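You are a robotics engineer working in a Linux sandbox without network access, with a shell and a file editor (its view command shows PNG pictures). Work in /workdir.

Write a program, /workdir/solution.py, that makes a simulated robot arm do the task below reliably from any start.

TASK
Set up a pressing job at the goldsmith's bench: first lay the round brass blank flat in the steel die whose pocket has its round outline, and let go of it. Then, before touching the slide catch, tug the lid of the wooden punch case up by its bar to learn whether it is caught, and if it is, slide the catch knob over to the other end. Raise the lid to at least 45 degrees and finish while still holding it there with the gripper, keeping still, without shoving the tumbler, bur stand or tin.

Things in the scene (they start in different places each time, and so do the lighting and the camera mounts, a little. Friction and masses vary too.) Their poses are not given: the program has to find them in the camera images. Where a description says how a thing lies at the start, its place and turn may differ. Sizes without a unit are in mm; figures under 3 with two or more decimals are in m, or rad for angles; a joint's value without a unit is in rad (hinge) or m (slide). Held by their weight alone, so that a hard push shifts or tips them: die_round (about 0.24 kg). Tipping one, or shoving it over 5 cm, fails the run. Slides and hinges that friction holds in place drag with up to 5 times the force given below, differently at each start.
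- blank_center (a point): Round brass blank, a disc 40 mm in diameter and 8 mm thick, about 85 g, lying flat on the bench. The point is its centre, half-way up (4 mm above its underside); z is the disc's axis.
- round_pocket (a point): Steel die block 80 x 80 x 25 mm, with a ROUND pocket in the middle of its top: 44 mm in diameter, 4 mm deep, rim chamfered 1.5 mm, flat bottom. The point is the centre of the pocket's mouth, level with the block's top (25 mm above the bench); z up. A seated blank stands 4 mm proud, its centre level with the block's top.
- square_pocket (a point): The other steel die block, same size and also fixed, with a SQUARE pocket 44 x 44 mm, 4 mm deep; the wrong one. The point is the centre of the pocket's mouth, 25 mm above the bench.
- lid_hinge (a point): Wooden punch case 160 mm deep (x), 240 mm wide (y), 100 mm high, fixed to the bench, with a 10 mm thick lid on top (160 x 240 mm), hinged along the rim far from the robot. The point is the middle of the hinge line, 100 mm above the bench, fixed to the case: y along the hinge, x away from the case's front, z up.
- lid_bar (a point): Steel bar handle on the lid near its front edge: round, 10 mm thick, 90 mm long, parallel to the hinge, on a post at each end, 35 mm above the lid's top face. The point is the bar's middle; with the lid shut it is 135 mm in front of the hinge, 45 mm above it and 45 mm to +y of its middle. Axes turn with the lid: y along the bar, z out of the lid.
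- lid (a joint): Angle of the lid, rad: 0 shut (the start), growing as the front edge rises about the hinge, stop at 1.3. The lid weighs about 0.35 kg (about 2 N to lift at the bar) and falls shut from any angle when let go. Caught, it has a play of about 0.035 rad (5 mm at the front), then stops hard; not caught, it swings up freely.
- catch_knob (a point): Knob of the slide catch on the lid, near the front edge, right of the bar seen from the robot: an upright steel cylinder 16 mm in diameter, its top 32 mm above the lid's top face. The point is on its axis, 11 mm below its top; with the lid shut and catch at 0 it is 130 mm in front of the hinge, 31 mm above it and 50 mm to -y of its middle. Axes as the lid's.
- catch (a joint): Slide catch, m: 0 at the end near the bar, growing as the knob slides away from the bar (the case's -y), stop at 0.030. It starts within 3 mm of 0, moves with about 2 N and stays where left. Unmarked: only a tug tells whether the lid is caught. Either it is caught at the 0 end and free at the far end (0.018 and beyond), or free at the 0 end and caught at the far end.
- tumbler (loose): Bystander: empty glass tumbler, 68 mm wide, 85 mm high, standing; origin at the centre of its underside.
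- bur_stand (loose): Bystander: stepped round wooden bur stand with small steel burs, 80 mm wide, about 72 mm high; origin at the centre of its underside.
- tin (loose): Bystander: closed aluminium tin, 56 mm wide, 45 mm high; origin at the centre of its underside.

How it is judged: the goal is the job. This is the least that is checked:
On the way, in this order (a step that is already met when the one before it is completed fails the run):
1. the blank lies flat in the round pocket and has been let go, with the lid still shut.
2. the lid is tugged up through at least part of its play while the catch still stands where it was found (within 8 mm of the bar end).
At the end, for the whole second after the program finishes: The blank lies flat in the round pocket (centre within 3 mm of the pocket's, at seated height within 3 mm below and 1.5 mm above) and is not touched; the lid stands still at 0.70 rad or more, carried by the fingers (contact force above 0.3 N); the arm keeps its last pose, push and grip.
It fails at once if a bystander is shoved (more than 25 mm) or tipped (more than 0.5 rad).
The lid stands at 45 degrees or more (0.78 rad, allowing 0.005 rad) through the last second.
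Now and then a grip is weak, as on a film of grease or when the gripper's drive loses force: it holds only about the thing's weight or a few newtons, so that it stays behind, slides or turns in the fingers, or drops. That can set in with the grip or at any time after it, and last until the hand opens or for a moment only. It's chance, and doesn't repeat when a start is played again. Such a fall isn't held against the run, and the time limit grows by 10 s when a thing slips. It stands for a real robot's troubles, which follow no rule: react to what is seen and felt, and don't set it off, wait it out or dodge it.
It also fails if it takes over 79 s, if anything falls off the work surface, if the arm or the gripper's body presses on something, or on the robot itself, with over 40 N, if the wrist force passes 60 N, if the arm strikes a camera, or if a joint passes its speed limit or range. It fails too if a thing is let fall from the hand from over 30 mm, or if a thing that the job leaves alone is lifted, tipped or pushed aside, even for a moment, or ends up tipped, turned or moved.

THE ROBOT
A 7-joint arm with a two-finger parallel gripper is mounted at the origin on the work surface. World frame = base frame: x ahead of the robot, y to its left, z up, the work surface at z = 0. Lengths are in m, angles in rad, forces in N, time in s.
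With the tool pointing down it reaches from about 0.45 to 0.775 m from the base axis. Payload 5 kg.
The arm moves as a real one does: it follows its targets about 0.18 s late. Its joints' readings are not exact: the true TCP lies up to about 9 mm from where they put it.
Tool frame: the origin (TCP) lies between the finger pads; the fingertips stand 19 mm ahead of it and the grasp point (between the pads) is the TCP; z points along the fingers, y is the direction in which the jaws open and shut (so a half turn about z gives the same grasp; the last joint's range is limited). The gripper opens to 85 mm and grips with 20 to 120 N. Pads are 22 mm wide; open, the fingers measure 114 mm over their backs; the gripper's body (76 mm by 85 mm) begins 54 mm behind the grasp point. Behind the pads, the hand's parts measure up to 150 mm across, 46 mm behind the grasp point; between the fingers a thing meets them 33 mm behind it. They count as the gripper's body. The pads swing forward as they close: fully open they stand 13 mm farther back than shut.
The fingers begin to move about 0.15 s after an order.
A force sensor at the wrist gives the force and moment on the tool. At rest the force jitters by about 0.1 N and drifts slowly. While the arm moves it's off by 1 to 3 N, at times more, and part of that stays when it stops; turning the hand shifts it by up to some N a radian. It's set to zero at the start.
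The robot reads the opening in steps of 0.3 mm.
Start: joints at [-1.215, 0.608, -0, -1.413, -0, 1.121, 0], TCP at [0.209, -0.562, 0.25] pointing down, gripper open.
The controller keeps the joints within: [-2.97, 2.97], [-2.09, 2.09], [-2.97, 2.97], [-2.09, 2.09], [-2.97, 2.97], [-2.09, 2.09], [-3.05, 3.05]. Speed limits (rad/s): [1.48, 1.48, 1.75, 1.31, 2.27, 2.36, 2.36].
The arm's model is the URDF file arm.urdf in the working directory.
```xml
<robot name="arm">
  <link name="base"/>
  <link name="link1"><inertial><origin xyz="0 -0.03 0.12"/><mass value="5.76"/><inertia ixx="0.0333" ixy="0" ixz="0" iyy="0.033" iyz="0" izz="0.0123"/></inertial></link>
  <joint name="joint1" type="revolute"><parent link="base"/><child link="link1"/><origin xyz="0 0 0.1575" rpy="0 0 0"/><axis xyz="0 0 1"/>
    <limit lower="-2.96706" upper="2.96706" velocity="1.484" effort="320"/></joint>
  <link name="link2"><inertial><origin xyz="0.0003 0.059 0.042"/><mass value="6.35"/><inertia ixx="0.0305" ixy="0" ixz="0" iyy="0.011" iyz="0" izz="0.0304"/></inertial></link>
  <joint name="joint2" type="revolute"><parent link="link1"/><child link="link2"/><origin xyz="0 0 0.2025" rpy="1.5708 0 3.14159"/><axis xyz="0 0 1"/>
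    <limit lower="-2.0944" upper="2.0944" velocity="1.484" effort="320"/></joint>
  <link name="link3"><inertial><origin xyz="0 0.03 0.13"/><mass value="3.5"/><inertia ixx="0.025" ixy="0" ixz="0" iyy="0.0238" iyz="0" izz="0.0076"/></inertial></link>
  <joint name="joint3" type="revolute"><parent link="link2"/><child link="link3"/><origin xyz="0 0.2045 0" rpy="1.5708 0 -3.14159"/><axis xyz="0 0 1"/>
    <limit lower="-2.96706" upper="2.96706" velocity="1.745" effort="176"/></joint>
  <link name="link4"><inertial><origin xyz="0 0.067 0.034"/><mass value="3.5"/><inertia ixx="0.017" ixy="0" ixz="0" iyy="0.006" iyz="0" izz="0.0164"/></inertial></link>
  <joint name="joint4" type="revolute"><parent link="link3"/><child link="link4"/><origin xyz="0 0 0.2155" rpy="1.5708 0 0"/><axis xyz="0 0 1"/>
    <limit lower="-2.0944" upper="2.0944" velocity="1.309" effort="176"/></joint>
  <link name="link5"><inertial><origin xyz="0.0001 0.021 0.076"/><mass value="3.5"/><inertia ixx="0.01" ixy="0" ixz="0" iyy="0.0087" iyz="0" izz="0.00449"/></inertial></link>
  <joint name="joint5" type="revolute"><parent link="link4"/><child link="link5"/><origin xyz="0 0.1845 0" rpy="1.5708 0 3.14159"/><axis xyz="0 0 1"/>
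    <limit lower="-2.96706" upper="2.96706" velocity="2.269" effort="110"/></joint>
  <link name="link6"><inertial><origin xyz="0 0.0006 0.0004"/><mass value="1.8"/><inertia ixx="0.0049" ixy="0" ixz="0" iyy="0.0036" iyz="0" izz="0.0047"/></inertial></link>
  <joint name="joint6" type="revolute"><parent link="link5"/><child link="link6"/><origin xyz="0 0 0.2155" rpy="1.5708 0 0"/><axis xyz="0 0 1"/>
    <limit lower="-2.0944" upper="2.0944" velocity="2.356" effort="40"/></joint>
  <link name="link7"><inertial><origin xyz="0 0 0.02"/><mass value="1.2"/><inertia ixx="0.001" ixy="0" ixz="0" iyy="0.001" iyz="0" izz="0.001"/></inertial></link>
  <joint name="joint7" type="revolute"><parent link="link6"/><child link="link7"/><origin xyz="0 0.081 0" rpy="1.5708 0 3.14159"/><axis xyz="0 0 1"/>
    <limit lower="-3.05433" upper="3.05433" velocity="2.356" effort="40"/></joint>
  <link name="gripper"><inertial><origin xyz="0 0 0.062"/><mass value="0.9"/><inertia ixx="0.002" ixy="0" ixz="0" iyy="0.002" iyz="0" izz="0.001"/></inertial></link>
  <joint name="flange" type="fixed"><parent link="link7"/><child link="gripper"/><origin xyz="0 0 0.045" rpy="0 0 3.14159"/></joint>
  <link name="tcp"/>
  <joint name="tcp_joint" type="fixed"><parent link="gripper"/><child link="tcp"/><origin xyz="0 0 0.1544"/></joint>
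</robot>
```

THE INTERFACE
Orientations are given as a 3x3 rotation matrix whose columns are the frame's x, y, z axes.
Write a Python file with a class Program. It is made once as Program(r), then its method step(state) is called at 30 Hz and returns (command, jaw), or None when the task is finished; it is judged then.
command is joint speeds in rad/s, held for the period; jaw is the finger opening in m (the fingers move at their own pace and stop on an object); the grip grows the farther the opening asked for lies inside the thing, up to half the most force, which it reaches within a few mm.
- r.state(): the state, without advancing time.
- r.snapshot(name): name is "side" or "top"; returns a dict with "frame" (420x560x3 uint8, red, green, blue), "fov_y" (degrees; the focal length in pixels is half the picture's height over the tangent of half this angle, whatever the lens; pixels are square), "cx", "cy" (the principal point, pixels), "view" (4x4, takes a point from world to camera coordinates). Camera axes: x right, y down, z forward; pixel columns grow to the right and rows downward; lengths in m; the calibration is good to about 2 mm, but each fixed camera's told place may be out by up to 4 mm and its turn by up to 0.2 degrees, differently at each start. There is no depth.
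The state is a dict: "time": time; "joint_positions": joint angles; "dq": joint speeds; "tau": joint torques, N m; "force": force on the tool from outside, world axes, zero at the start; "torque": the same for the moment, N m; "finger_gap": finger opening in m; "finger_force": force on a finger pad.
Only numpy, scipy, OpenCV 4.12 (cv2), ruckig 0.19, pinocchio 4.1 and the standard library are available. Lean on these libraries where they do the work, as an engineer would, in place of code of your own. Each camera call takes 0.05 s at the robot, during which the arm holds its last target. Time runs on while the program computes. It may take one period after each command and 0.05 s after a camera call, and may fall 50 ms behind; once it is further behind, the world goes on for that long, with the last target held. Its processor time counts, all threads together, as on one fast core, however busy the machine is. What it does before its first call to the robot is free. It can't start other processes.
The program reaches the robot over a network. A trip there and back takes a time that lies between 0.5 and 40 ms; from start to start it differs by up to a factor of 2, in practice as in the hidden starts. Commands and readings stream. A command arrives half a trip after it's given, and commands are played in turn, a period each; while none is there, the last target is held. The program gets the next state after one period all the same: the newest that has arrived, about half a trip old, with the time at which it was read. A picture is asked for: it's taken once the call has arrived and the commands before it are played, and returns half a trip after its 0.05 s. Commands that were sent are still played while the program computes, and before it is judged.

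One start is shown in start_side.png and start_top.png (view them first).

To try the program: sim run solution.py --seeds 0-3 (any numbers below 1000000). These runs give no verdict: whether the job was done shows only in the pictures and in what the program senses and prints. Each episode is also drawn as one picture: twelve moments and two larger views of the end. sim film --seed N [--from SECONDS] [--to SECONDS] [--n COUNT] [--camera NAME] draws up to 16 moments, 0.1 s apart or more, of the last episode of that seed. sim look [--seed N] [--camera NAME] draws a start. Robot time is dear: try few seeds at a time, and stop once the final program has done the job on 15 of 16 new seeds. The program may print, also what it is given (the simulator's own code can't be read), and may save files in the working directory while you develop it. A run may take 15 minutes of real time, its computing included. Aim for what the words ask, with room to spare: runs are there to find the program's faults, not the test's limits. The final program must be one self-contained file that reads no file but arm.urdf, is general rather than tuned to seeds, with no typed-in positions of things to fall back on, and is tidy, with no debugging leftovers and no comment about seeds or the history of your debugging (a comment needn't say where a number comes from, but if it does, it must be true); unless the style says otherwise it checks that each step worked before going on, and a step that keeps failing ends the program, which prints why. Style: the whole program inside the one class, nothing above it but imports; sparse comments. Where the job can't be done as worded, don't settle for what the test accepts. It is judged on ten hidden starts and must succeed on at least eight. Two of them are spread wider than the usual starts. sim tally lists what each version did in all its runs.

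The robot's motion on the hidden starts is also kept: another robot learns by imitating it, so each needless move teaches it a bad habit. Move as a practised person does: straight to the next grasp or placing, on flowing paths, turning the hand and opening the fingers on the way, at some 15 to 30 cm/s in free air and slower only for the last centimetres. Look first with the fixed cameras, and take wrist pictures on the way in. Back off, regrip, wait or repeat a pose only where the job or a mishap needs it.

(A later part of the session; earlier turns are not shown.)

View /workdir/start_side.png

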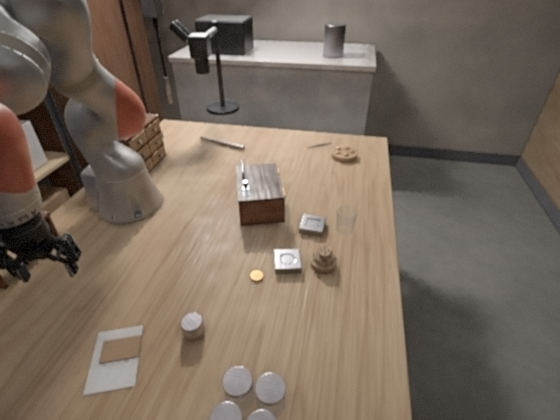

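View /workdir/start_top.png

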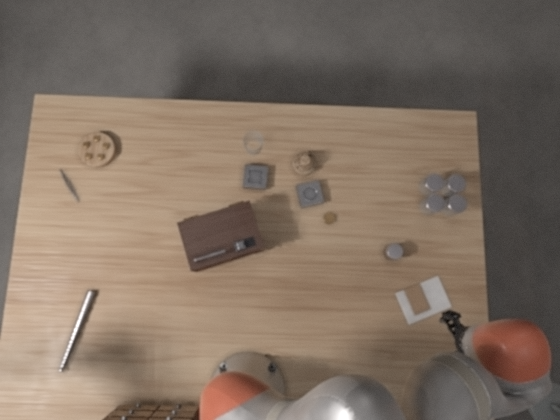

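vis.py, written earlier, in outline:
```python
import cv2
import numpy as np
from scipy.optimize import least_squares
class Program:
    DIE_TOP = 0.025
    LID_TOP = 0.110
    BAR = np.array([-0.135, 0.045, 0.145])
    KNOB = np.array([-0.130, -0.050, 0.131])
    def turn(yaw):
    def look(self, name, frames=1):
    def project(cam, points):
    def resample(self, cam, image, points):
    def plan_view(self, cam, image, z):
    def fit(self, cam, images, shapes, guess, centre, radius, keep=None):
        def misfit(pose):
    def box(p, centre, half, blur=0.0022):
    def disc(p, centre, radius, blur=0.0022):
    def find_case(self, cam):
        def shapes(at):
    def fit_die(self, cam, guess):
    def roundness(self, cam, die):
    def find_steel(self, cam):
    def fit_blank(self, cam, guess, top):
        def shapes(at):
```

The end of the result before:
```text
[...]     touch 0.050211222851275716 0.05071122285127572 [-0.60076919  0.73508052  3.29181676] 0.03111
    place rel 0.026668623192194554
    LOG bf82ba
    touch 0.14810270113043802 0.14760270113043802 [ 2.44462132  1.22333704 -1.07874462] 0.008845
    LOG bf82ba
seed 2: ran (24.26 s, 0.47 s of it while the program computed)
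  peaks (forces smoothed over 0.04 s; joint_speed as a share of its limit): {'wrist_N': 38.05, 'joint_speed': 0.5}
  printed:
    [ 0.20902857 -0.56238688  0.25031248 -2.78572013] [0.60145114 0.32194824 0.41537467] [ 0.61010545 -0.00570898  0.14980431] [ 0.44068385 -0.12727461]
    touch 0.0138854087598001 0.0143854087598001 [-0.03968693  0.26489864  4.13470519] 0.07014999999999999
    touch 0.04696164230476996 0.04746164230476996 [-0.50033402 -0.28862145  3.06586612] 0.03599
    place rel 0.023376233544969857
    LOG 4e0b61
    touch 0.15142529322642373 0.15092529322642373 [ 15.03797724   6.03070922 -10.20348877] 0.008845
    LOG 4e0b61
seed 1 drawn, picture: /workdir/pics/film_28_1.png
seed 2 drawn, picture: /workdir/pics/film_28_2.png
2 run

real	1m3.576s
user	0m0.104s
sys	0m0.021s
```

```bash
cd /workdir; python -c "import matplotlib" ; cat > pl.py <<'E'
import pickle,sys,numpy as np,cv2
def plot(seed,t0=0,t1=99,out='pics/p.png'):
    log,shots,notes=pickle.load(open(f'logs/{seed}.pkl','rb'))
    log=[l for l in log if t0<=l['time']<=t1];T=np.array([l['time'] for l in log]);g=lambda k:np.array([l[k] for l in log])
    W,H=1800,230;cols=[(0,0,220),(0,150,0),(220,0,0),(0,0,0)]
    def panel(Y,name,lim=None):
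        im=np.full((H,W,3),255,np.uint8);Y=Y.reshape(len(T),-1);lo,hi=lim or (Y.min()-1e-6,Y.max()+1e-6)
        fx=lambda t:60+(t-T[0])/(T[-1]-T[0])*(W-70);fy=lambda y:H-15-(y-lo)/(hi-lo)*(H-30)
        for t in np.arange(np.ceil(T[0]),T[-1]): cv2.line(im,(int(fx(t)),0),(int(fx(t)),H),(225,)*3);cv2.putText(im,'%d'%t,(int(fx(t)),H-2),0,.4,0)
        for y in np.linspace(lo,hi,5): cv2.line(im,(60,int(fy(y))),(W,int(fy(y))),(225,)*3);cv2.putText(im,'%.3g'%y,(0,int(fy(y))),0,.45,0)
        for j in range(Y.shape[1]): cv2.polylines(im,[np.c_[fx(T),fy(Y[:,j].clip(lo,hi))].astype(np.int32)],False,cols[j],1,cv2.LINE_AA)
        cv2.putText(im,name,(70,15),0,.5,0);return im
    v=np.gradient(g('at')[:,:3],axis=0)*30
    cv2.imwrite(out,np.vstack([panel(g('force'),'F',(-20,20)),panel(g('torque'),'T'),panel(np.c_[g('pose')[:,2],g('at')[:,2]]*1e3,'z'),panel(np.c_[v,np.linalg.norm(v,axis=1)],'v'),panel(np.c_[g('jaw'),g('finger_gap')]*1e3,'jaw'),panel(g('finger_force'),'ff')]))
if __name__=='__main__': plot(sys.argv[1],*map(float,sys.argv[2:]))
E
python pl.py 2; cat > sh.py <<'E'
import pickle,sys,numpy as np,cv2
from vis import Program
rows=[]
for seed in sys.argv[1:]:
    log,shots,notes=pickle.load(open(f'logs/{seed}.pkl','rb'));r=[];last=None
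    for tag,n,name,c in shots:
        if n==0 or (n,name)==last: continue
        last=(n,name)
        P=log[n]['at'][:3];p=c['view'][:3,:3]@P+c['view'][:3,3];u,v=(p[:2]/p[2]*210/np.tan(np.radians(c['fov_y']/2))+[c['cx'],c['cy']]).astype(int)
        r.append(cv2.resize(c['frame'][v-35:v+25,u-30:u+30,::-1],None,fx=6,fy=6,interpolation=cv2.INTER_CUBIC))
    r+=[r[0]*0]*(-len(r)%5)
    rows+=[np.hstack(r[i:i+5]) for i in range(0,len(r),5)]
cv2.imwrite('pics/s.png',np.vstack(rows))
E
python sh.py 1 2
```

View /workdir/pics/p.png

View /workdir/pics/s.png

View /workdir/pics/film_28_2.png

```text
Traceback (most recent call last):
  File "<string>", line 1, in <module>
    import matplotlib
ModuleNotFoundError: No module named 'matplotlib'
```

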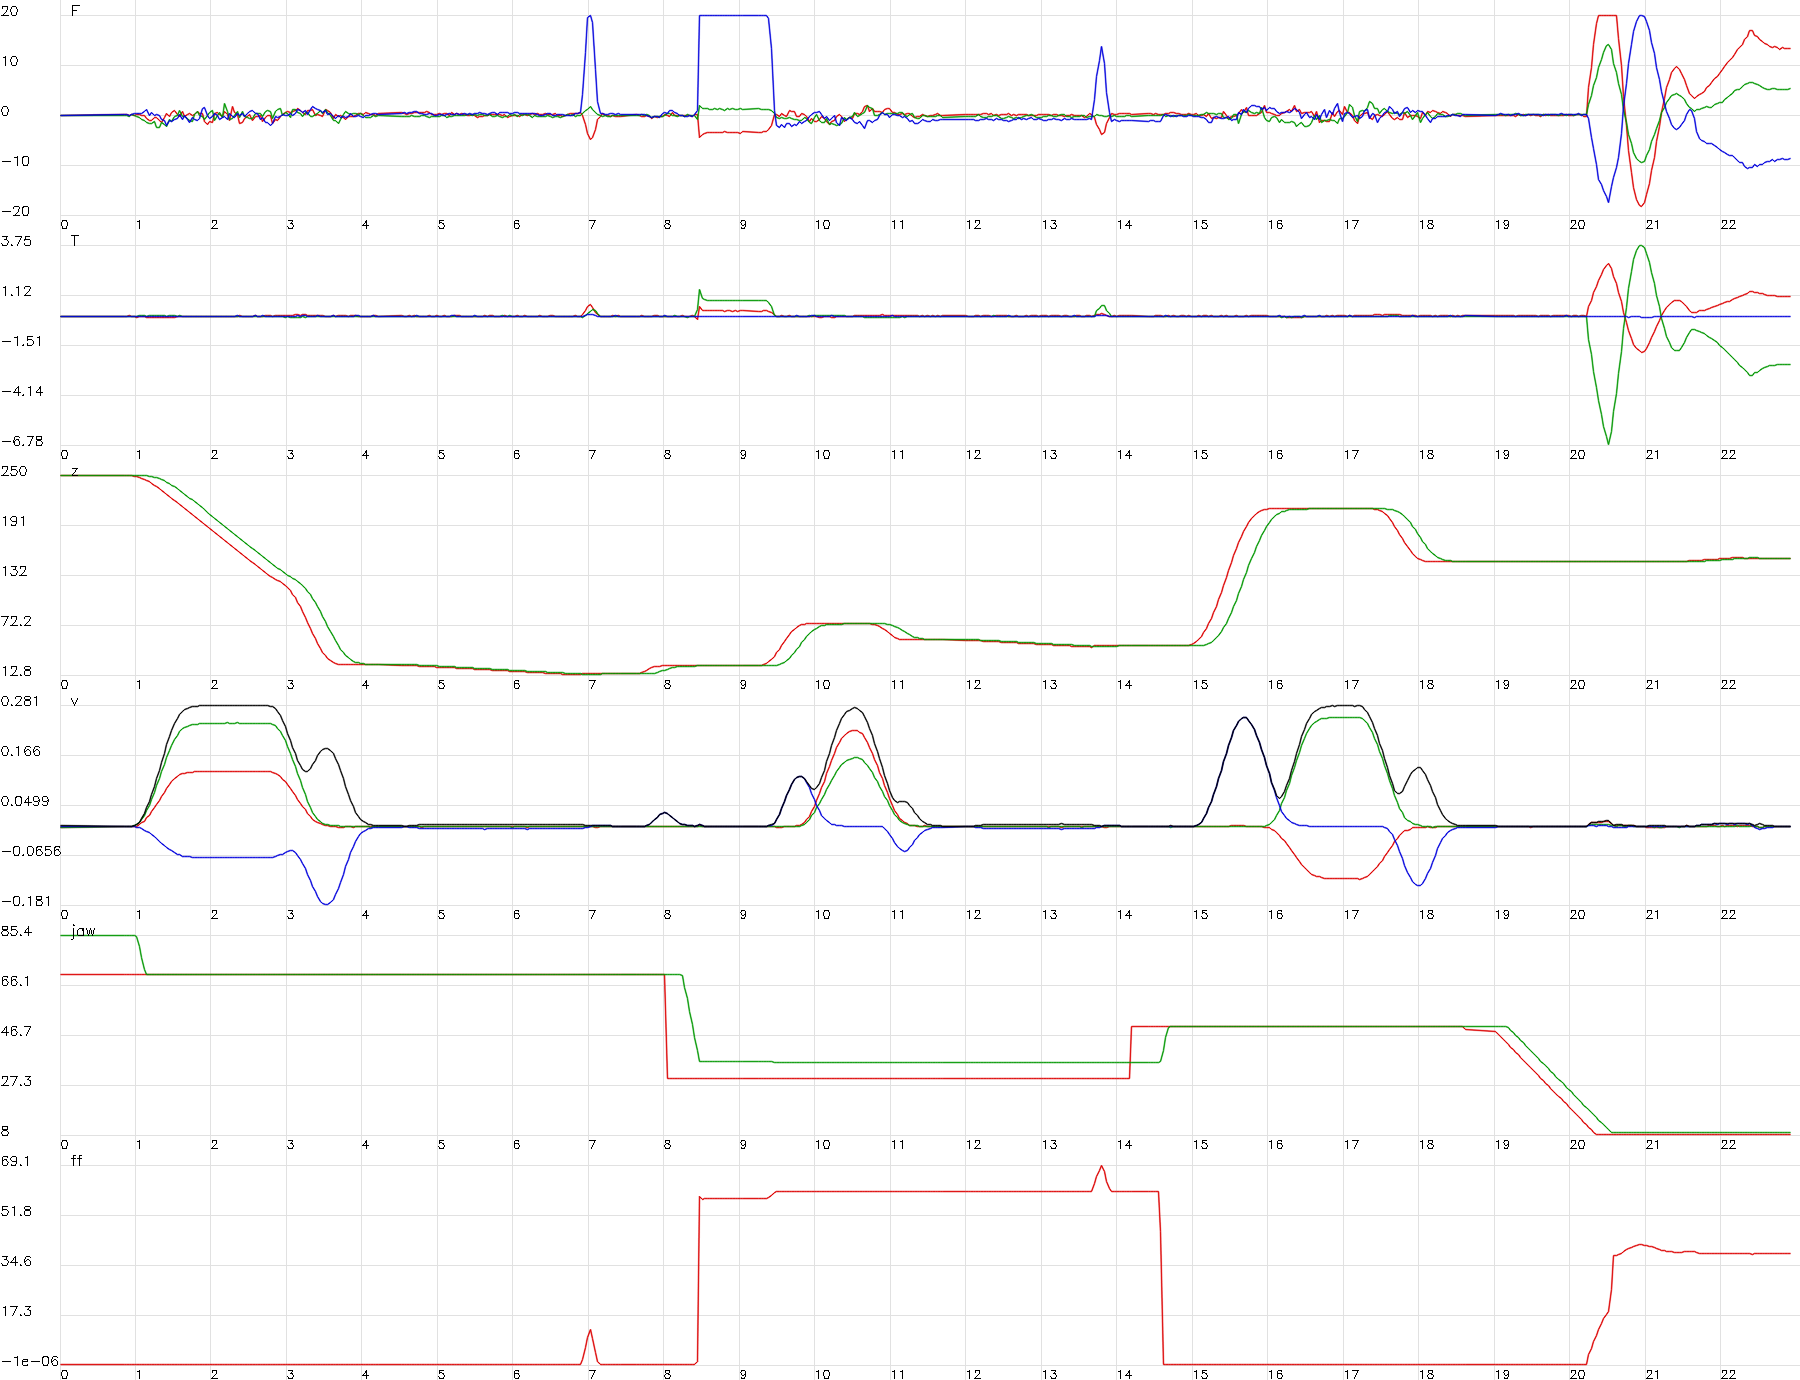

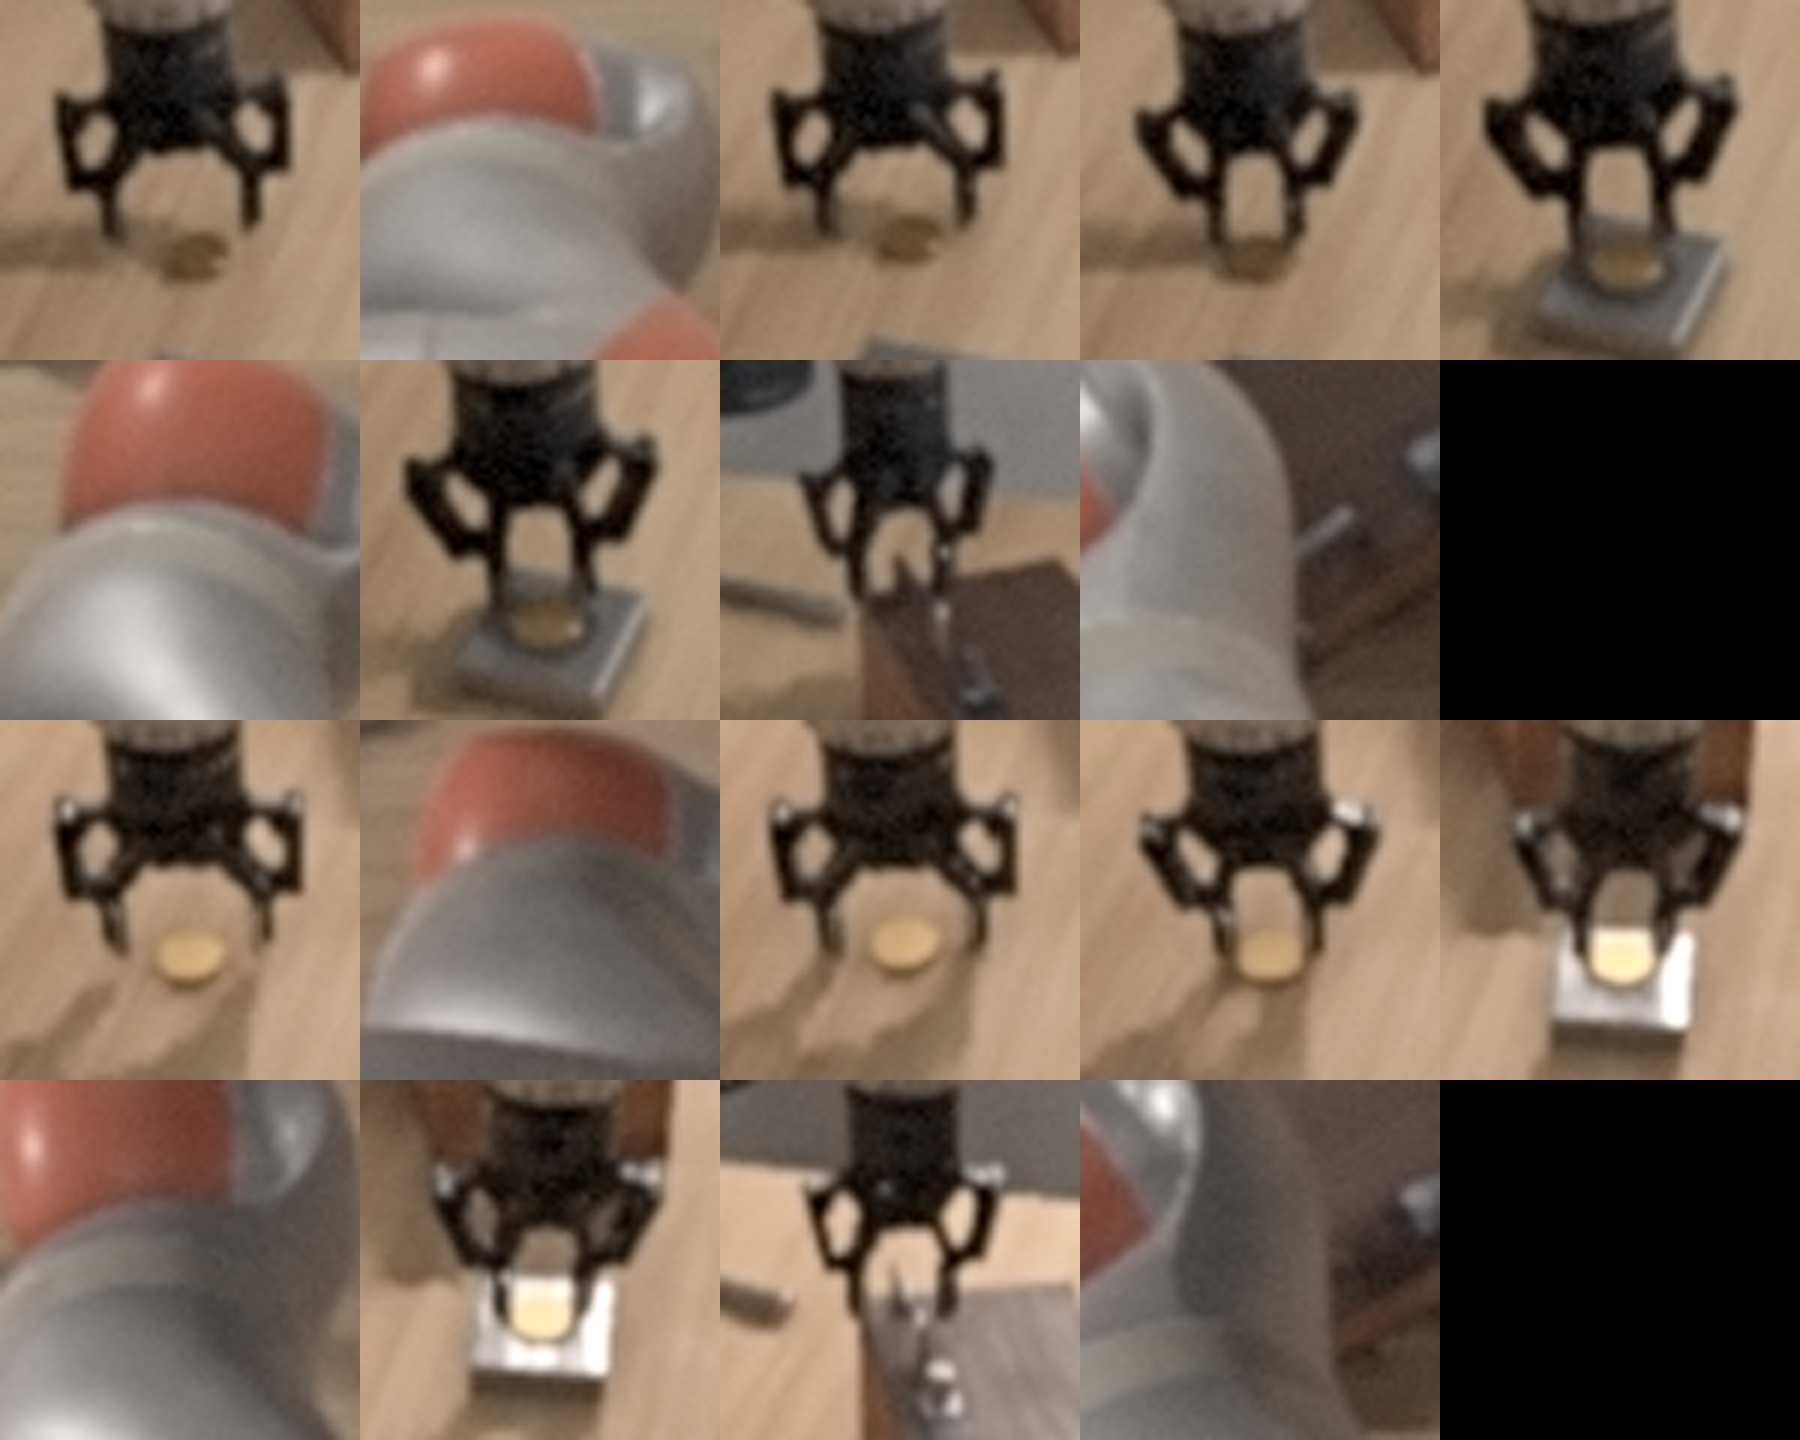

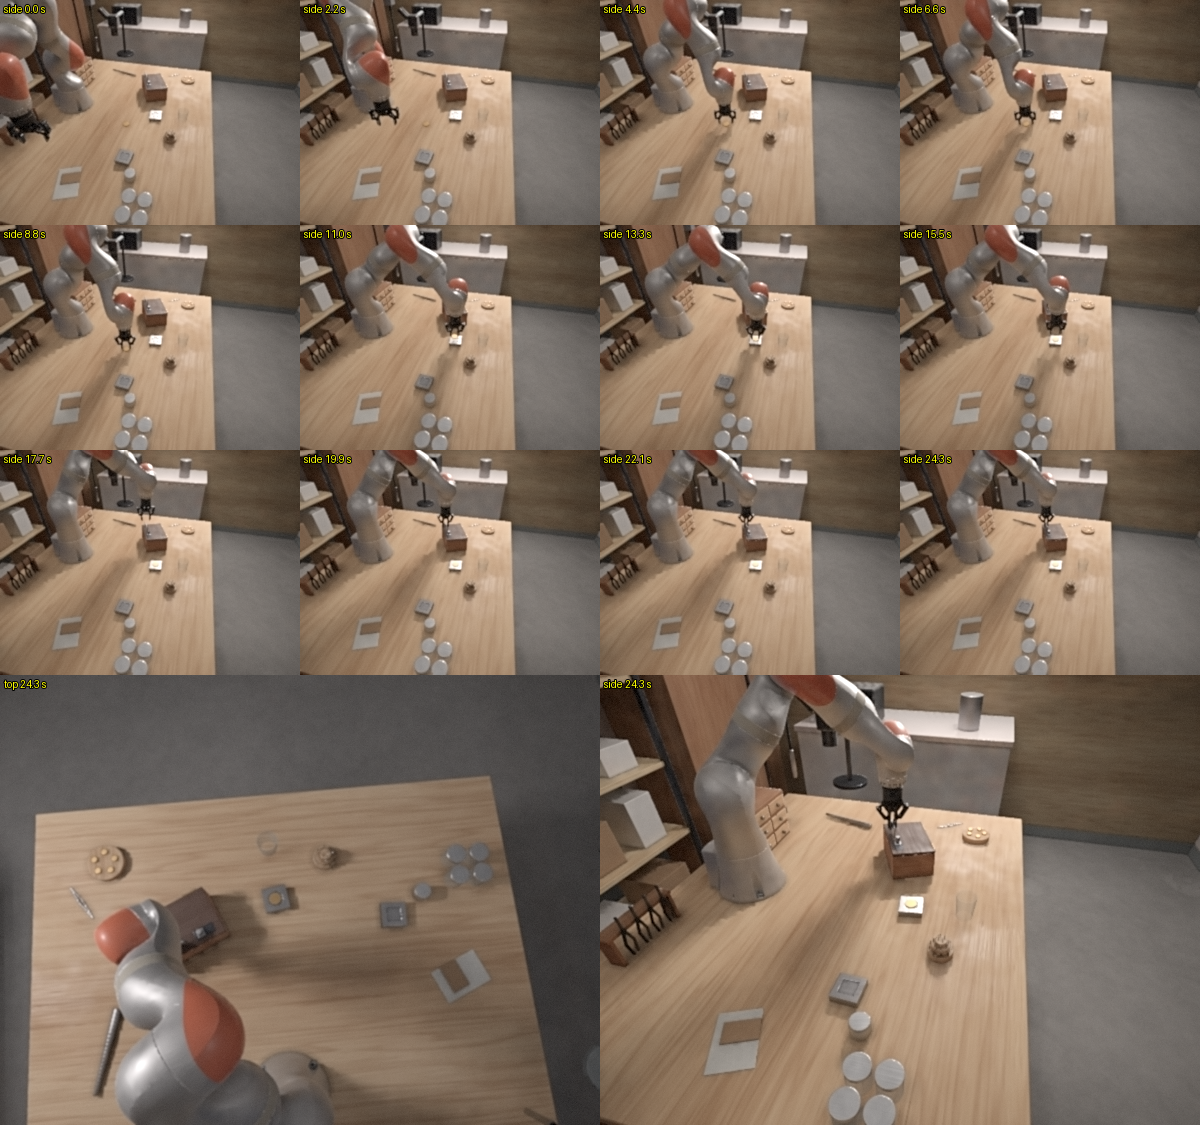

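```bash
cd /workdir; cat > dump.py <<'E'
import pickle,sys,numpy as np
np.set_printoptions(precision=2,suppress=True,linewidth=200,floatmode='fixed')
log,shots,notes=pickle.load(open(f'logs/{sys.argv[1]}.pkl','rb'))
a=list(map(float,sys.argv[3:]));k=int(sys.argv[2])
for t0,t1 in zip(a[::2],a[1::2]):
    for l in [l for l in log if t0<=l['time']<=t1][::k]:
        print('%.2f'%l['time'],l['pose'][:3]*1e3,l['at'][:3]*1e3,'F',l['force'],'T',l['torque'],'%.1f %.1f %.1f'%(l['jaw']*1e3,l['finger_gap']*1e3,l['finger_force']),l['tag'].split('/')[-1])
    print()
E
python dump.py 2 1 6.8 7.3 8.2 8.7 13.6 14.0 20.1 20.7;python dump.py 2 3 21.4 23; python dump.py 1 2 8.1 8.8 9.2 9.8 12.7 13.5 19 22.3
```

```text
6.83 [ 440.68 -127.27   13.17] [ 440.69 -127.29   14.40] F [ 0.28 -0.21  0.27] T [0.02 0.01 0.01] 70.0 70.1 0.0 touch
6.86 [ 440.68 -127.27   13.00] [ 440.68 -127.33   14.24] F [ 0.27 -0.10  0.29] T [-0.00 -0.00 -0.01] 70.0 70.1 0.0 touch
6.89 [ 440.68 -127.27   12.83] [ 440.72 -127.30   14.07] F [ 0.42 -0.16  0.42] T [ 0.00 -0.00  0.01] 70.0 70.1 0.0 touch
6.92 [ 440.68 -127.27   14.39] [ 440.70 -127.28   13.89] F [-0.04  0.26  4.13] T [ 0.11 -0.08 -0.00] 70.0 70.1 2.0 touch
6.96 [ 440.68 -127.27   14.39] [ 440.76 -127.30   13.80] F [-1.95  0.98 12.48] T [0.32 0.03 0.05] 70.0 70.1 6.1 wait
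6.99 [ 440.68 -127.27   14.39] [ 440.77 -127.33   13.69] F [-3.77  1.05 19.53] T [0.50 0.13 0.10] 70.0 70.1 9.6 wait
7.03 [ 440.68 -127.27   14.39] [ 440.81 -127.33   13.66] F [-4.85  1.65 24.11] T [0.61 0.23 0.12] 70.0 70.1 12.2 wait
7.06 [ 440.68 -127.27   14.39] [ 440.83 -127.32   13.77] F [-4.44  1.00 18.47] T [0.44 0.35 0.11] 70.0 70.1 9.2 wait
7.09 [ 440.68 -127.27   14.39] [ 440.75 -127.28   13.83] F [-2.91  0.40  9.00] T [0.22 0.28 0.06] 70.0 70.1 4.5 wait
7.12 [ 440.68 -127.27   14.39] [ 440.71 -127.31   13.94] F [-0.99  0.10  2.71] T [0.09 0.16 0.01] 70.0 70.1 1.3 wait
7.16 [ 440.68 -127.27   14.39] [ 440.66 -127.33   14.01] F [-0.21 -0.16  0.28] T [0.00 0.01 0.00] 70.0 70.1 0.0 wait
7.19 [ 440.68 -127.27   14.39] [ 440.68 -127.30   14.11] F [ 0.22 -0.20  0.21] T [ 0.01 -0.02 -0.01] 70.0 70.1 0.0 wait
7.22 [ 440.68 -127.27   14.39] [ 440.71 -127.30   14.19] F [-0.15 -0.10  0.06] T [-0.01 -0.02  0.00] 70.0 70.1 0.0 wait
7.26 [ 440.68 -127.27   14.39] [ 440.69 -127.35   14.24] F [-0.14 -0.25  0.10] T [ 0.00 -0.02 -0.00] 70.0 70.1 0.0 wait
7.29 [ 440.68 -127.27   14.39] [ 440.74 -127.33   14.31] F [-0.26 -0.23  0.27] T [-0.00 -0.01  0.00] 70.0 70.1 0.0 wait

8.21 [ 440.68 -127.27   23.59] [ 440.74 -127.31   22.83] F [-0.19 -0.15 -0.06] T [-0.00 -0.02  0.00] 30.0 70.1 0.0 wait
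8.24 [ 440.68 -127.27   23.59] [ 440.72 -127.33   23.05] F [-0.08 -0.01 -0.12] T [ 0.02 -0.03  0.00] 30.0 69.5 0.0 wait
8.28 [ 440.68 -127.27   23.59] [ 440.69 -127.32   23.21] F [-0.15 -0.33 -0.21] T [ 0.01 -0.03  0.00] 30.0 65.3 0.0 wait
8.31 [ 440.68 -127.27   23.59] [ 440.72 -127.31   23.36] F [-0.11  0.09 -0.25] T [ 0.02 -0.04 -0.01] 30.0 60.7 0.0 wait
8.34 [ 440.68 -127.27   23.59] [ 440.70 -127.31   23.41] F [-0.14 -0.09 -0.10] T [ 0.01 -0.01  0.00] 30.0 55.8 0.0 wait
8.38 [ 440.68 -127.27   23.59] [ 440.68 -127.33   23.47] F [-0.21 -0.08 -0.22] T [ 0.02 -0.01 -0.00] 30.0 50.6 0.0 wait
8.41 [ 440.68 -127.27   23.59] [ 440.70 -127.31   23.51] F [ 0.15 -0.18  0.04] T [ 0.01 -0.00 -0.01] 30.0 45.8 0.0 wait
8.44 [ 440.68 -127.27   23.59] [ 440.70 -127.29   23.54] F [ 0.08 -0.93  0.96] T [-0.15  0.35 -0.01] 30.0 40.6 1.1 wait
8.47 [ 440.68 -127.27   23.59] [ 440.74 -127.29   23.65] F [-4.58  1.89 34.62] T [ 0.51  1.41 -0.03] 30.0 36.6 58.1 wait
8.51 [ 440.68 -127.27   23.59] [ 440.81 -127.32   23.85] F [-3.98  1.22 24.04] T [0.30 0.92 0.01] 30.0 36.3 57.3 wait
8.54 [ 440.68 -127.27   23.59] [ 440.78 -127.34   23.86] F [-3.65  1.39 22.57] T [ 0.29  0.86 -0.02] 30.0 36.3 57.5 wait
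8.57 [ 440.68 -127.27   23.59] [ 440.80 -127.32   23.91] F [-3.53  1.33 21.89] T [ 0.30  0.85 -0.02] 30.0 36.3 57.5 wait
8.61 [ 440.68 -127.27   23.59] [ 440.80 -127.33   23.89] F [-3.55  1.09 21.80] T [ 0.28  0.85 -0.00] 30.0 36.3 57.5 wait
8.64 [ 440.68 -127.27   23.59] [ 440.79 -127.31   23.91] F [-3.55  1.00 21.75] T [ 0.29  0.83 -0.01] 30.0 36.3 57.6 wait
8.68 [ 440.68 -127.27   23.59] [ 440.78 -127.33   23.89] F [-3.45  1.34 21.76] T [0.30 0.83 0.00] 30.0 36.3 57.6 wait

13.60 [610.11  -5.71  46.25] [610.09  -5.74  47.46] F [-0.31 -0.50 -0.84] T [ 0.03 -0.00  0.00] 30.0 36.0 60.0 touch
13.63 [610.11  -5.71  46.09] [610.08  -5.76  47.27] F [ 0.20 -0.36 -0.80] T [ 0.02 -0.01 -0.01] 30.0 36.0 60.0 touch
13.67 [610.11  -5.71  45.92] [610.07  -5.72  47.11] F [ 0.18 -0.26 -0.89] T [ 0.01 -0.02  0.00] 30.0 36.0 60.0 touch
13.70 [610.11  -5.71  47.46] [610.10  -5.75  46.96] F [-0.50 -0.29  3.07] T [ 0.06  0.01 -0.00] 30.0 36.0 62.6 touch
13.73 [610.11  -5.71  47.46] [610.13  -5.75  46.88] F [-1.89  0.00  7.61] T [0.09 0.28 0.02] 30.0 36.0 65.2 wait
13.77 [610.11  -5.71  47.46] [610.18  -5.74  46.85] F [-2.95 -0.00 10.92] T [0.12 0.42 0.03] 30.0 36.0 67.4 wait
13.80 [610.11  -5.71  47.46] [610.20  -5.73  46.76] F [-3.84 -0.20 13.72] T [0.13 0.57 0.02] 30.0 36.0 69.1 wait
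13.83 [610.11  -5.71  47.46] [610.19  -5.71  46.86] F [-3.42 -0.22 10.31] T [0.07 0.55 0.04] 30.0 36.0 66.9 wait
13.87 [610.11  -5.71  47.46] [610.09  -5.72  46.92] F [-1.63 -0.30  4.51] T [0.03 0.31 0.03] 30.0 36.0 63.4 wait
13.90 [610.11  -5.71  47.46] [610.11  -5.76  47.02] F [-0.41 -0.13  0.48] T [0.01 0.14 0.01] 30.0 36.0 60.9 wait
13.93 [610.11  -5.71  47.46] [610.10  -5.75  47.09] F [ 0.32 -0.26 -1.23] T [ 0.01 -0.01 -0.01] 30.0 36.0 60.0 wait
13.97 [610.11  -5.71  47.46] [610.09  -5.77  47.14] F [ 0.17 -0.12 -0.86] T [ 0.02 -0.00 -0.00] 30.0 36.0 60.0 wait
14.00 [610.11  -5.71  47.46] [610.12  -5.77  47.23] F [ 0.13 -0.34 -1.15] T [ 0.01 -0.01 -0.01] 30.0 36.0 60.0 wait

20.12 [459.77 308.64 147.59] [459.79 308.62 147.58] F [0.04 0.05 0.20] T [ 0.00 -0.01  0.01] 15.0 21.7 0.0 job
20.15 [459.77 308.64 147.59] [459.81 308.63 147.60] F [ 0.01  0.04 -0.04] T [0.03 0.00 0.01] 14.0 20.7 0.0 job
20.18 [459.77 308.64 147.59] [459.79 308.62 147.60] F [-0.29  0.15  0.13] T [ 0.03 -0.02  0.00] 13.0 19.5 0.0 job
20.22 [459.77 308.64 147.59] [459.78 308.63 147.56] F [-0.22  0.02  0.20] T [ 0.02 -0.01  0.01] 12.0 18.6 0.0 job
20.25 [459.87 308.69 147.59] [459.82 308.66 147.62] F [ 5.51  2.20 -0.74] T [ 0.50 -1.24 -0.00] 11.0 17.7 3.5 job
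20.28 [460.04 308.76 147.59] [460.15 308.75 147.67] F [ 9.42  3.89 -4.56] T [ 0.83 -2.01 -0.01] 10.0 16.8 5.6 job
20.32 [460.31 308.88 147.59] [460.44 308.92 147.76] F [14.01  5.86 -6.73] T [ 1.23 -2.89 -0.00] 9.0 15.9 8.0 job
20.35 [460.65 309.03 147.59] [460.74 309.04 147.79] F [18.29  7.42 -9.84] T [ 1.58 -3.72 -0.01] 8.0 14.9 10.4 job
20.38 [461.08 309.22 147.59] [461.07 309.18 147.85] F [ 22.16   9.49 -12.88] T [ 1.89 -4.44 -0.00] 8.0 13.7 12.3 job
20.42 [461.58 309.44 147.59] [461.41 309.33 147.92] F [ 25.76  11.05 -13.97] T [ 2.22 -5.17 -0.00] 8.0 12.8 14.3 job
20.45 [462.15 309.69 147.59] [461.77 309.47 147.99] F [ 29.22  12.42 -15.08] T [ 2.46 -5.81 -0.00] 8.0 11.9 16.0 job
20.48 [462.76 309.96 147.59] [462.20 309.63 148.06] F [ 32.09  13.84 -16.23] T [ 2.67 -6.34  0.01] 8.0 11.0 17.4 job
20.52 [463.37 310.23 147.59] [462.63 309.77 148.10] F [ 33.83  14.07 -17.44] T [ 2.79 -6.78  0.01] 8.0 10.1 18.5 job
20.55 [463.98 310.50 147.59] [463.01 309.94 148.13] F [ 31.72  13.03 -14.31] T [ 2.53 -6.05 -0.01] 8.0 9.2 26.2 job
20.58 [464.47 310.72 147.59] [463.11 310.01 148.11] F [ 25.36  10.34 -12.58] T [ 2.09 -5.01 -0.02] 8.0 8.8 37.7 job
20.62 [464.86 310.89 147.59] [463.16 310.05 148.00] F [ 20.68   8.54 -10.58] T [ 1.71 -4.05 -0.00] 8.0 8.8 38.0 job
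20.65 [465.15 311.02 147.59] [463.25 310.07 147.92] F [15.29  6.40 -8.52] T [ 1.25 -2.99 -0.02] 8.0 8.8 38.1 job
20.68 [465.34 311.10 147.59] [463.37 310.16 147.84] F [ 9.91  4.01 -3.64] T [ 0.77 -1.88 -0.01] 8.0 8.8 38.7 job

21.42 [463.17 310.14 147.59] [463.35 310.26 147.85] F [ 9.62  4.38 -2.83] T [ 0.85 -1.81 -0.02] 8.0 8.8 39.0 job
21.52 [463.34 310.22 147.99] [463.35 310.22 147.81] F [ 7.10  3.00 -1.04] T [ 0.64 -1.38 -0.03] 8.0 8.8 39.1 touch
21.62 [463.34 310.22 148.59] [463.49 310.19 147.81] F [3.80 1.20 0.84] T [ 0.21 -0.71 -0.02] 8.0 8.8 39.3 touch
21.72 [463.34 310.22 149.19] [463.52 310.18 147.92] F [ 4.12  1.07 -4.73] T [ 0.29 -0.81 -0.03] 8.0 8.8 38.7 touch
21.82 [463.34 310.22 149.79] [463.59 310.28 148.36] F [ 5.52  1.61 -5.60] T [ 0.37 -0.99 -0.02] 8.0 8.8 38.7 touch
21.92 [463.34 310.22 150.39] [463.76 310.28 148.93] F [ 7.22  2.04 -6.11] T [ 0.51 -1.29  0.01] 8.0 8.8 38.6 touch
22.02 [463.34 310.22 150.99] [463.90 310.37 149.55] F [ 9.09  2.55 -7.21] T [ 0.66 -1.66  0.00] 8.0 8.8 38.5 touch
22.12 [463.34 310.22 151.59] [464.02 310.41 150.15] F [10.96  3.85 -8.02] T [ 0.79 -2.03 -0.01] 8.0 8.8 38.5 touch
22.22 [463.34 310.22 152.19] [464.17 310.47 150.78] F [13.19  5.09 -9.07] T [ 1.00 -2.43 -0.02] 8.0 8.8 38.4 touch
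22.32 [463.34 310.22 150.93] [464.32 310.56 151.43] F [ 15.04   6.03 -10.20] T [ 1.17 -2.81  0.00] 8.0 8.8 38.4 touch
22.42 [463.34 310.22 150.93] [464.48 310.64 152.04] F [ 16.85   6.51 -10.57] T [ 1.31 -3.13 -0.01] 8.0 8.8 38.4 wait
22.52 [463.34 310.22 150.93] [464.46 310.63 151.71] F [15.07  5.87 -9.98] T [ 1.21 -2.84 -0.01] 8.0 8.8 38.4 wait
22.62 [463.34 310.22 150.93] [464.36 310.60 151.29] F [14.03  5.15 -9.25] T [ 1.11 -2.63 -0.01] 8.0 8.8 38.5 wait
22.72 [463.34 310.22 150.93] [464.32 310.52 151.12] F [13.63  5.34 -9.22] T [ 1.07 -2.57 -0.01] 8.0 8.8 38.5 wait
22.82 [463.34 310.22 150.93] [464.28 310.56 151.09] F [13.41  5.06 -8.68] T [ 1.06 -2.54  0.00] 8.0 8.8 38.5 wait
22.92 [463.34 310.22 150.93] [464.28 310.56 151.08] F [13.25  5.20 -8.78] T [ 1.06 -2.52  0.01] 8.0 8.8 38.5 wait

8.12 [447.51 -25.29  23.54] [447.56 -25.28  22.26] F [0.48 0.15 0.42] T [ 0.03 -0.02  0.00] 30.0 70.1 0.0 wait
8.19 [447.51 -25.29  23.54] [447.55 -25.31  22.90] F [ 0.13  0.58 -0.06] T [ 0.02 -0.01  0.01] 30.0 70.1 0.0 wait
8.26 [447.51 -25.29  23.54] [447.55 -25.31  23.25] F [ 0.04  0.14 -0.05] T [ 0.03 -0.00  0.01] 30.0 63.1 0.0 wait
8.32 [447.51 -25.29  23.54] [447.55 -25.29  23.41] F [0.08 0.30 0.08] T [ 0.02 -0.02  0.01] 30.0 53.4 0.0 wait
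8.39 [447.51 -25.29  23.54] [447.55 -25.29  23.47] F [0.19 0.15 0.33] T [ 0.04 -0.06  0.00] 30.0 43.3 0.2 wait
8.46 [447.51 -25.29  23.54] [447.59 -25.31  23.61] F [-3.72  2.22 28.36] T [ 0.27  0.81 -0.08] 30.0 33.5 43.7 wait
8.53 [447.51 -25.29  23.54] [447.62 -25.27  23.85] F [-4.64  1.99 27.76] T [ 0.22  1.00 -0.05] 30.0 31.7 55.7 wait
8.59 [447.51 -25.29  23.54] [447.65 -25.23  23.88] F [-4.50  1.92 27.16] T [ 0.22  0.98 -0.06] 30.0 31.4 55.7 wait
8.66 [447.51 -25.29  23.54] [447.67 -25.20  23.93] F [-4.62  1.87 27.01] T [ 0.23  0.98 -0.07] 30.0 31.4 55.7 wait
8.72 [447.51 -25.29  23.54] [447.70 -25.23  23.92] F [-4.44  2.01 26.97] T [ 0.22  1.00 -0.07] 30.0 31.4 55.7 wait
8.79 [447.51 -25.29  23.54] [447.62 -25.26  23.90] F [-4.54  2.08 27.05] T [ 0.23  0.96 -0.07] 30.0 31.4 55.7 wait

9.21 [447.51 -25.29  23.74] [447.69 -25.19  23.92] F [-4.68  1.88 26.98] T [ 0.21  0.98 -0.06] 30.0 31.4 55.7 move
9.28 [447.51 -25.29  25.12] [447.65 -25.22  23.90] F [-4.57  1.96 26.83] T [ 0.21  0.97 -0.08] 30.0 31.4 55.7 move
9.34 [447.51 -25.29  28.79] [447.60 -25.24  23.95] F [-4.10  1.72 23.28] T [ 0.24  0.83 -0.07] 30.0 31.4 56.0 move
9.41 [447.51 -25.29  35.07] [447.62 -25.19  24.33] F [-0.27  1.08  1.48] T [ 0.14  0.05 -0.02] 30.0 31.1 55.3 move
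9.47 [447.51 -25.29  43.24] [447.45 -25.29  25.75] F [-0.10 -0.04 -1.90] T [ 0.04 -0.01 -0.00] 30.0 31.1 52.7 move
9.54 [447.51 -25.29  52.11] [447.41 -25.29  29.08] F [ 0.04  0.56 -1.85] T [ 0.01 -0.01 -0.00] 30.0 31.1 52.5 move
9.61 [447.57 -25.48  60.51] [447.43 -25.30  34.36] F [-0.40  0.48 -1.68] T [ 0.03 -0.01 -0.01] 30.0 31.1 52.5 move
9.68 [448.00 -26.79  67.25] [447.49 -25.31  41.28] F [ 0.69  0.05 -1.83] T [ 0.05 -0.02  0.01] 30.0 31.1 52.5 move
9.74 [449.15 -30.28  71.45] [447.61 -25.40  49.01] F [ 0.53 -0.00 -0.18] T [ 0.03  0.00 -0.00] 30.0 31.1 52.5 move

12.71 [ 498.28 -179.02   49.38] [ 498.25 -179.02   50.50] F [-0.01  0.17  0.61] T [ 0.01  0.02 -0.01] 30.0 31.1 52.8 touch
12.78 [ 498.28 -179.02   50.71] [ 498.29 -179.05   50.21] F [-0.60  0.74  3.29] T [ 0.06  0.17 -0.03] 30.0 31.1 53.4 touch
12.84 [ 498.28 -179.02   50.71] [ 498.29 -179.07   49.93] F [-0.74  1.00  5.74] T [ 0.06  0.31 -0.04] 30.0 31.1 54.3 wait
12.91 [ 498.28 -179.02   50.71] [ 498.27 -179.03   49.97] F [-0.48  0.44  3.46] T [ 0.01  0.18 -0.01] 30.0 31.1 54.2 wait
12.97 [ 498.28 -179.02   50.71] [ 498.30 -179.04   50.28] F [ 0.05 -0.03  0.90] T [-0.05  0.06 -0.00] 30.0 31.1 53.2 wait
13.04 [ 498.28 -179.02   50.71] [ 498.29 -179.00   50.48] F [ 0.06  0.10 -0.05] T [-0.00 -0.02 -0.01] 30.0 31.1 52.7 wait
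13.11 [ 498.28 -179.02   50.71] [ 498.28 -178.99   50.58] F [ 0.07  0.29 -0.24] T [ 0.01 -0.02  0.00] 30.0 31.1 52.6 wait
13.18 [ 498.28 -179.02   50.71] [ 498.24 -179.01   50.61] F [ 0.06  0.11 -0.47] T [ 0.00  0.00 -0.01] 30.0 31.1 52.6 wait
13.24 [ 498.28 -179.02   50.71] [ 498.28 -179.05   50.70] F [ 0.09 -0.07 -0.34] T [ 0.01 -0.02 -0.01] 30.0 31.1 52.5 wait
13.47 [ 498.28 -179.02   50.71] [ 498.30 -179.06   50.71] F [ 0.21  0.09 -0.31] T [ 0.02 -0.02  0.00] 50.0 31.1 52.5 wait

19.01 [416.75 332.57 147.54] [416.74 332.59 147.56] F [ 0.09 -0.14  0.28] T [ 0.01  0.01 -0.01] 36.0 42.1 0.0 job
19.07 [416.75 332.57 147.54] [416.77 332.61 147.55] F [ 0.21 -0.17  0.23] T [ 0.01 -0.01 -0.01] 34.0 40.3 0.0 job
19.14 [416.75 332.57 147.54] [416.80 332.57 147.55] F [ 0.24 -0.14  0.32] T [ 0.01 -0.02  0.00] 32.0 38.1 0.0 job
19.21 [416.75 332.57 147.54] [416.72 332.57 147.53] F [ 0.10 -0.04  0.05] T [ 0.01 -0.02 -0.00] 30.0 36.3 0.0 job
19.27 [416.75 332.57 147.54] [416.79 332.57 147.57] F [ 0.13 -0.15  0.10] T [ 0.03 -0.01  0.01] 28.0 34.2 0.0 job
19.34 [416.75 332.57 147.54] [416.76 332.58 147.57] F [ 0.07 -0.02  0.09] T [ 0.03 -0.02 -0.00] 26.0 32.3 0.0 job
19.41 [416.75 332.57 147.54] [416.78 332.58 147.57] F [0.19 0.01 0.25] T [ 0.01 -0.01  0.00] 24.0 30.2 0.0 job
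19.48 [416.75 332.57 147.54] [416.77 332.59 147.55] F [0.23 0.09 0.13] T [ 0.02 -0.00  0.02] 22.0 28.1 0.0 job
19.54 [416.75 332.57 147.54] [416.77 332.60 147.56] F [ 0.09 -0.32  0.26] T [ 0.01 -0.01  0.02] 20.0 26.2 0.0 job
19.61 [416.83 332.62 147.54] [416.94 332.66 147.59] F [ 5.26  3.14 -0.01] T [ 0.65 -1.04 -0.04] 18.0 24.1 3.1 job
19.68 [417.19 332.86 147.54] [417.51 333.05 147.77] F [11.88  7.72 -4.73] T [ 1.57 -2.42 -0.05] 16.0 22.3 7.4 job
19.74 [417.84 333.29 147.54] [418.11 333.42 147.90] F [19.18 12.14 -9.43] T [ 2.47 -3.79 -0.07] 14.0 20.4 11.6 job
19.81 [418.75 333.90 147.54] [418.74 333.86 148.01] F [ 25.87  15.83 -12.71] T [ 3.21 -4.98 -0.07] 12.0 18.6 15.2 job
19.88 [419.83 334.62 147.54] [419.44 334.25 148.09] F [ 29.89  18.72 -14.53] T [ 3.68 -5.76 -0.06] 10.0 16.5 17.4 job
19.94 [420.94 335.36 147.54] [420.22 334.81 148.17] F [ 31.42  19.55 -15.20] T [ 3.86 -6.13 -0.07] 8.0 14.6 18.4 job
20.01 [422.05 336.10 147.54] [421.07 335.31 148.17] F [ 31.06  19.47 -15.04] T [ 3.85 -6.10 -0.07] 8.0 12.5 18.2 job
20.07 [423.16 336.84 147.54] [421.92 335.93 148.17] F [ 29.16  18.53 -14.36] T [ 3.67 -5.82 -0.07] 8.0 10.7 17.4 job
20.14 [424.08 337.45 147.54] [422.60 336.40 148.09] F [19.85 12.91 -7.47] T [ 2.52 -3.92 -0.14] 8.0 8.8 36.6 job
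20.21 [424.47 337.71 147.54] [422.84 336.58 147.99] F [7.94 5.19 3.94] T [ 0.93 -1.53 -0.16] 8.0 8.8 39.0 job
20.27 [424.45 337.69 147.54] [423.06 336.74 147.91] F [-3.05 -2.01 13.88] T [-0.52  0.70 -0.16] 8.0 8.8 40.2 job
20.34 [424.10 337.46 147.54] [423.18 336.88 147.84] F [-10.97  -7.50  21.18] T [-1.61  2.30 -0.16] 8.0 8.8 41.1 job
20.41 [423.55 337.09 147.54] [423.28 336.93 147.80] F [-15.00 -10.23  25.01] T [-2.17  3.13 -0.14] 8.0 8.8 41.6 job
20.48 [422.95 336.70 147.54] [423.28 336.94 147.79] F [-15.28 -10.38  25.42] T [-2.20  3.19 -0.16] 8.0 8.8 41.7 job
20.54 [422.46 336.37 147.54] [423.25 336.91 147.82] F [-12.02  -8.34  23.09] T [-1.79  2.54 -0.16] 8.0 8.8 41.3 job
20.61 [422.12 336.14 147.54] [423.15 336.85 147.86] F [-7.79 -5.48 18.85] T [-1.14  1.66 -0.15] 8.0 8.8 40.8 job
20.68 [421.99 336.06 147.54] [423.01 336.80 147.89] F [-2.77 -1.78 14.46] T [-0.40  0.67 -0.16] 8.0 8.8 40.3 job
20.74 [422.00 336.06 147.54] [422.93 336.74 147.95] F [ 1.60  1.21 10.28] T [ 0.20 -0.24 -0.16] 8.0 8.8 39.9 job
20.81 [422.12 336.15 147.54] [422.87 336.68 147.97] F [4.69 3.11 7.45] T [ 0.61 -0.86 -0.16] 8.0 8.8 39.6 job
20.88 [422.32 336.28 147.54] [422.87 336.63 147.97] F [6.19 4.15 5.60] T [ 0.84 -1.17 -0.13] 8.0 8.8 39.5 job
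20.94 [422.54 336.42 147.54] [422.81 336.68 147.99] F [6.49 4.48 5.43] T [ 0.87 -1.23 -0.16] 8.0 8.8 39.4 job
21.01 [422.73 336.55 147.54] [422.86 336.62 147.94] F [5.21 3.70 6.51] T [ 0.71 -0.96 -0.15] 8.0 8.8 39.5 job
21.07 [422.80 336.59 147.74] [422.89 336.64 147.94] F [3.32 2.24 8.27] T [ 0.44 -0.61 -0.15] 8.0 8.8 39.7 job
21.14 [422.80 336.59 148.14] [422.93 336.65 147.92] F [1.64 0.84 9.90] T [ 0.17 -0.27 -0.15] 8.0 8.8 39.9 touch
21.21 [422.80 336.59 148.54] [422.93 336.69 147.96] F [0.94 0.23 8.87] T [ 0.04 -0.09 -0.16] 8.0 8.8 39.7 touch
21.27 [422.80 336.59 148.94] [422.95 336.69 148.05] F [1.78 0.91 2.89] T [ 0.14 -0.28 -0.14] 8.0 8.8 39.2 touch
21.34 [422.80 336.59 147.60] [422.96 336.69 148.17] F [ 3.26  2.03 -4.67] T [ 0.39 -0.61 -0.16] 8.0 8.8 38.4 wait
21.41 [422.80 336.59 147.60] [423.03 336.71 148.36] F [ 3.56  2.10 -4.03] T [ 0.38 -0.61 -0.15] 8.0 8.8 38.4 wait
21.48 [422.80 336.59 147.60] [423.00 336.70 148.13] F [ 2.99  1.96 -3.60] T [ 0.36 -0.54 -0.16] 8.0 8.8 38.4 wait
21.54 [422.80 336.59 147.60] [423.03 336.71 148.01] F [1.31 0.60 5.31] T [ 0.07 -0.20 -0.15] 8.0 8.8 39.4 wait
21.61 [422.80 336.59 147.60] [423.03 336.68 147.96] F [ 0.42 -0.06  8.36] T [-0.04 -0.05 -0.15] 8.0 8.8 39.7 wait
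21.68 [422.80 336.59 147.60] [423.03 336.69 147.95] F [ 0.14 -0.27  9.48] T [-0.11  0.03 -0.16] 8.0 8.8 39.8 wait
21.74 [422.80 336.59 147.60] [423.01 336.73 147.95] F [-0.25 -0.44 10.12] T [-0.14  0.08 -0.15] 8.0 8.8 39.9 wait
21.81 [422.80 336.59 147.60] [423.03 336.75 147.96] F [-0.06 -0.71 10.63] T [-0.16  0.10 -0.16] 8.0 8.8 39.9 wait
21.88 [422.80 336.59 147.60] [423.04 336.73 147.98] F [-0.11 -0.60 10.59] T [-0.15  0.10 -0.15] 8.0 8.8 40.0 wait
```

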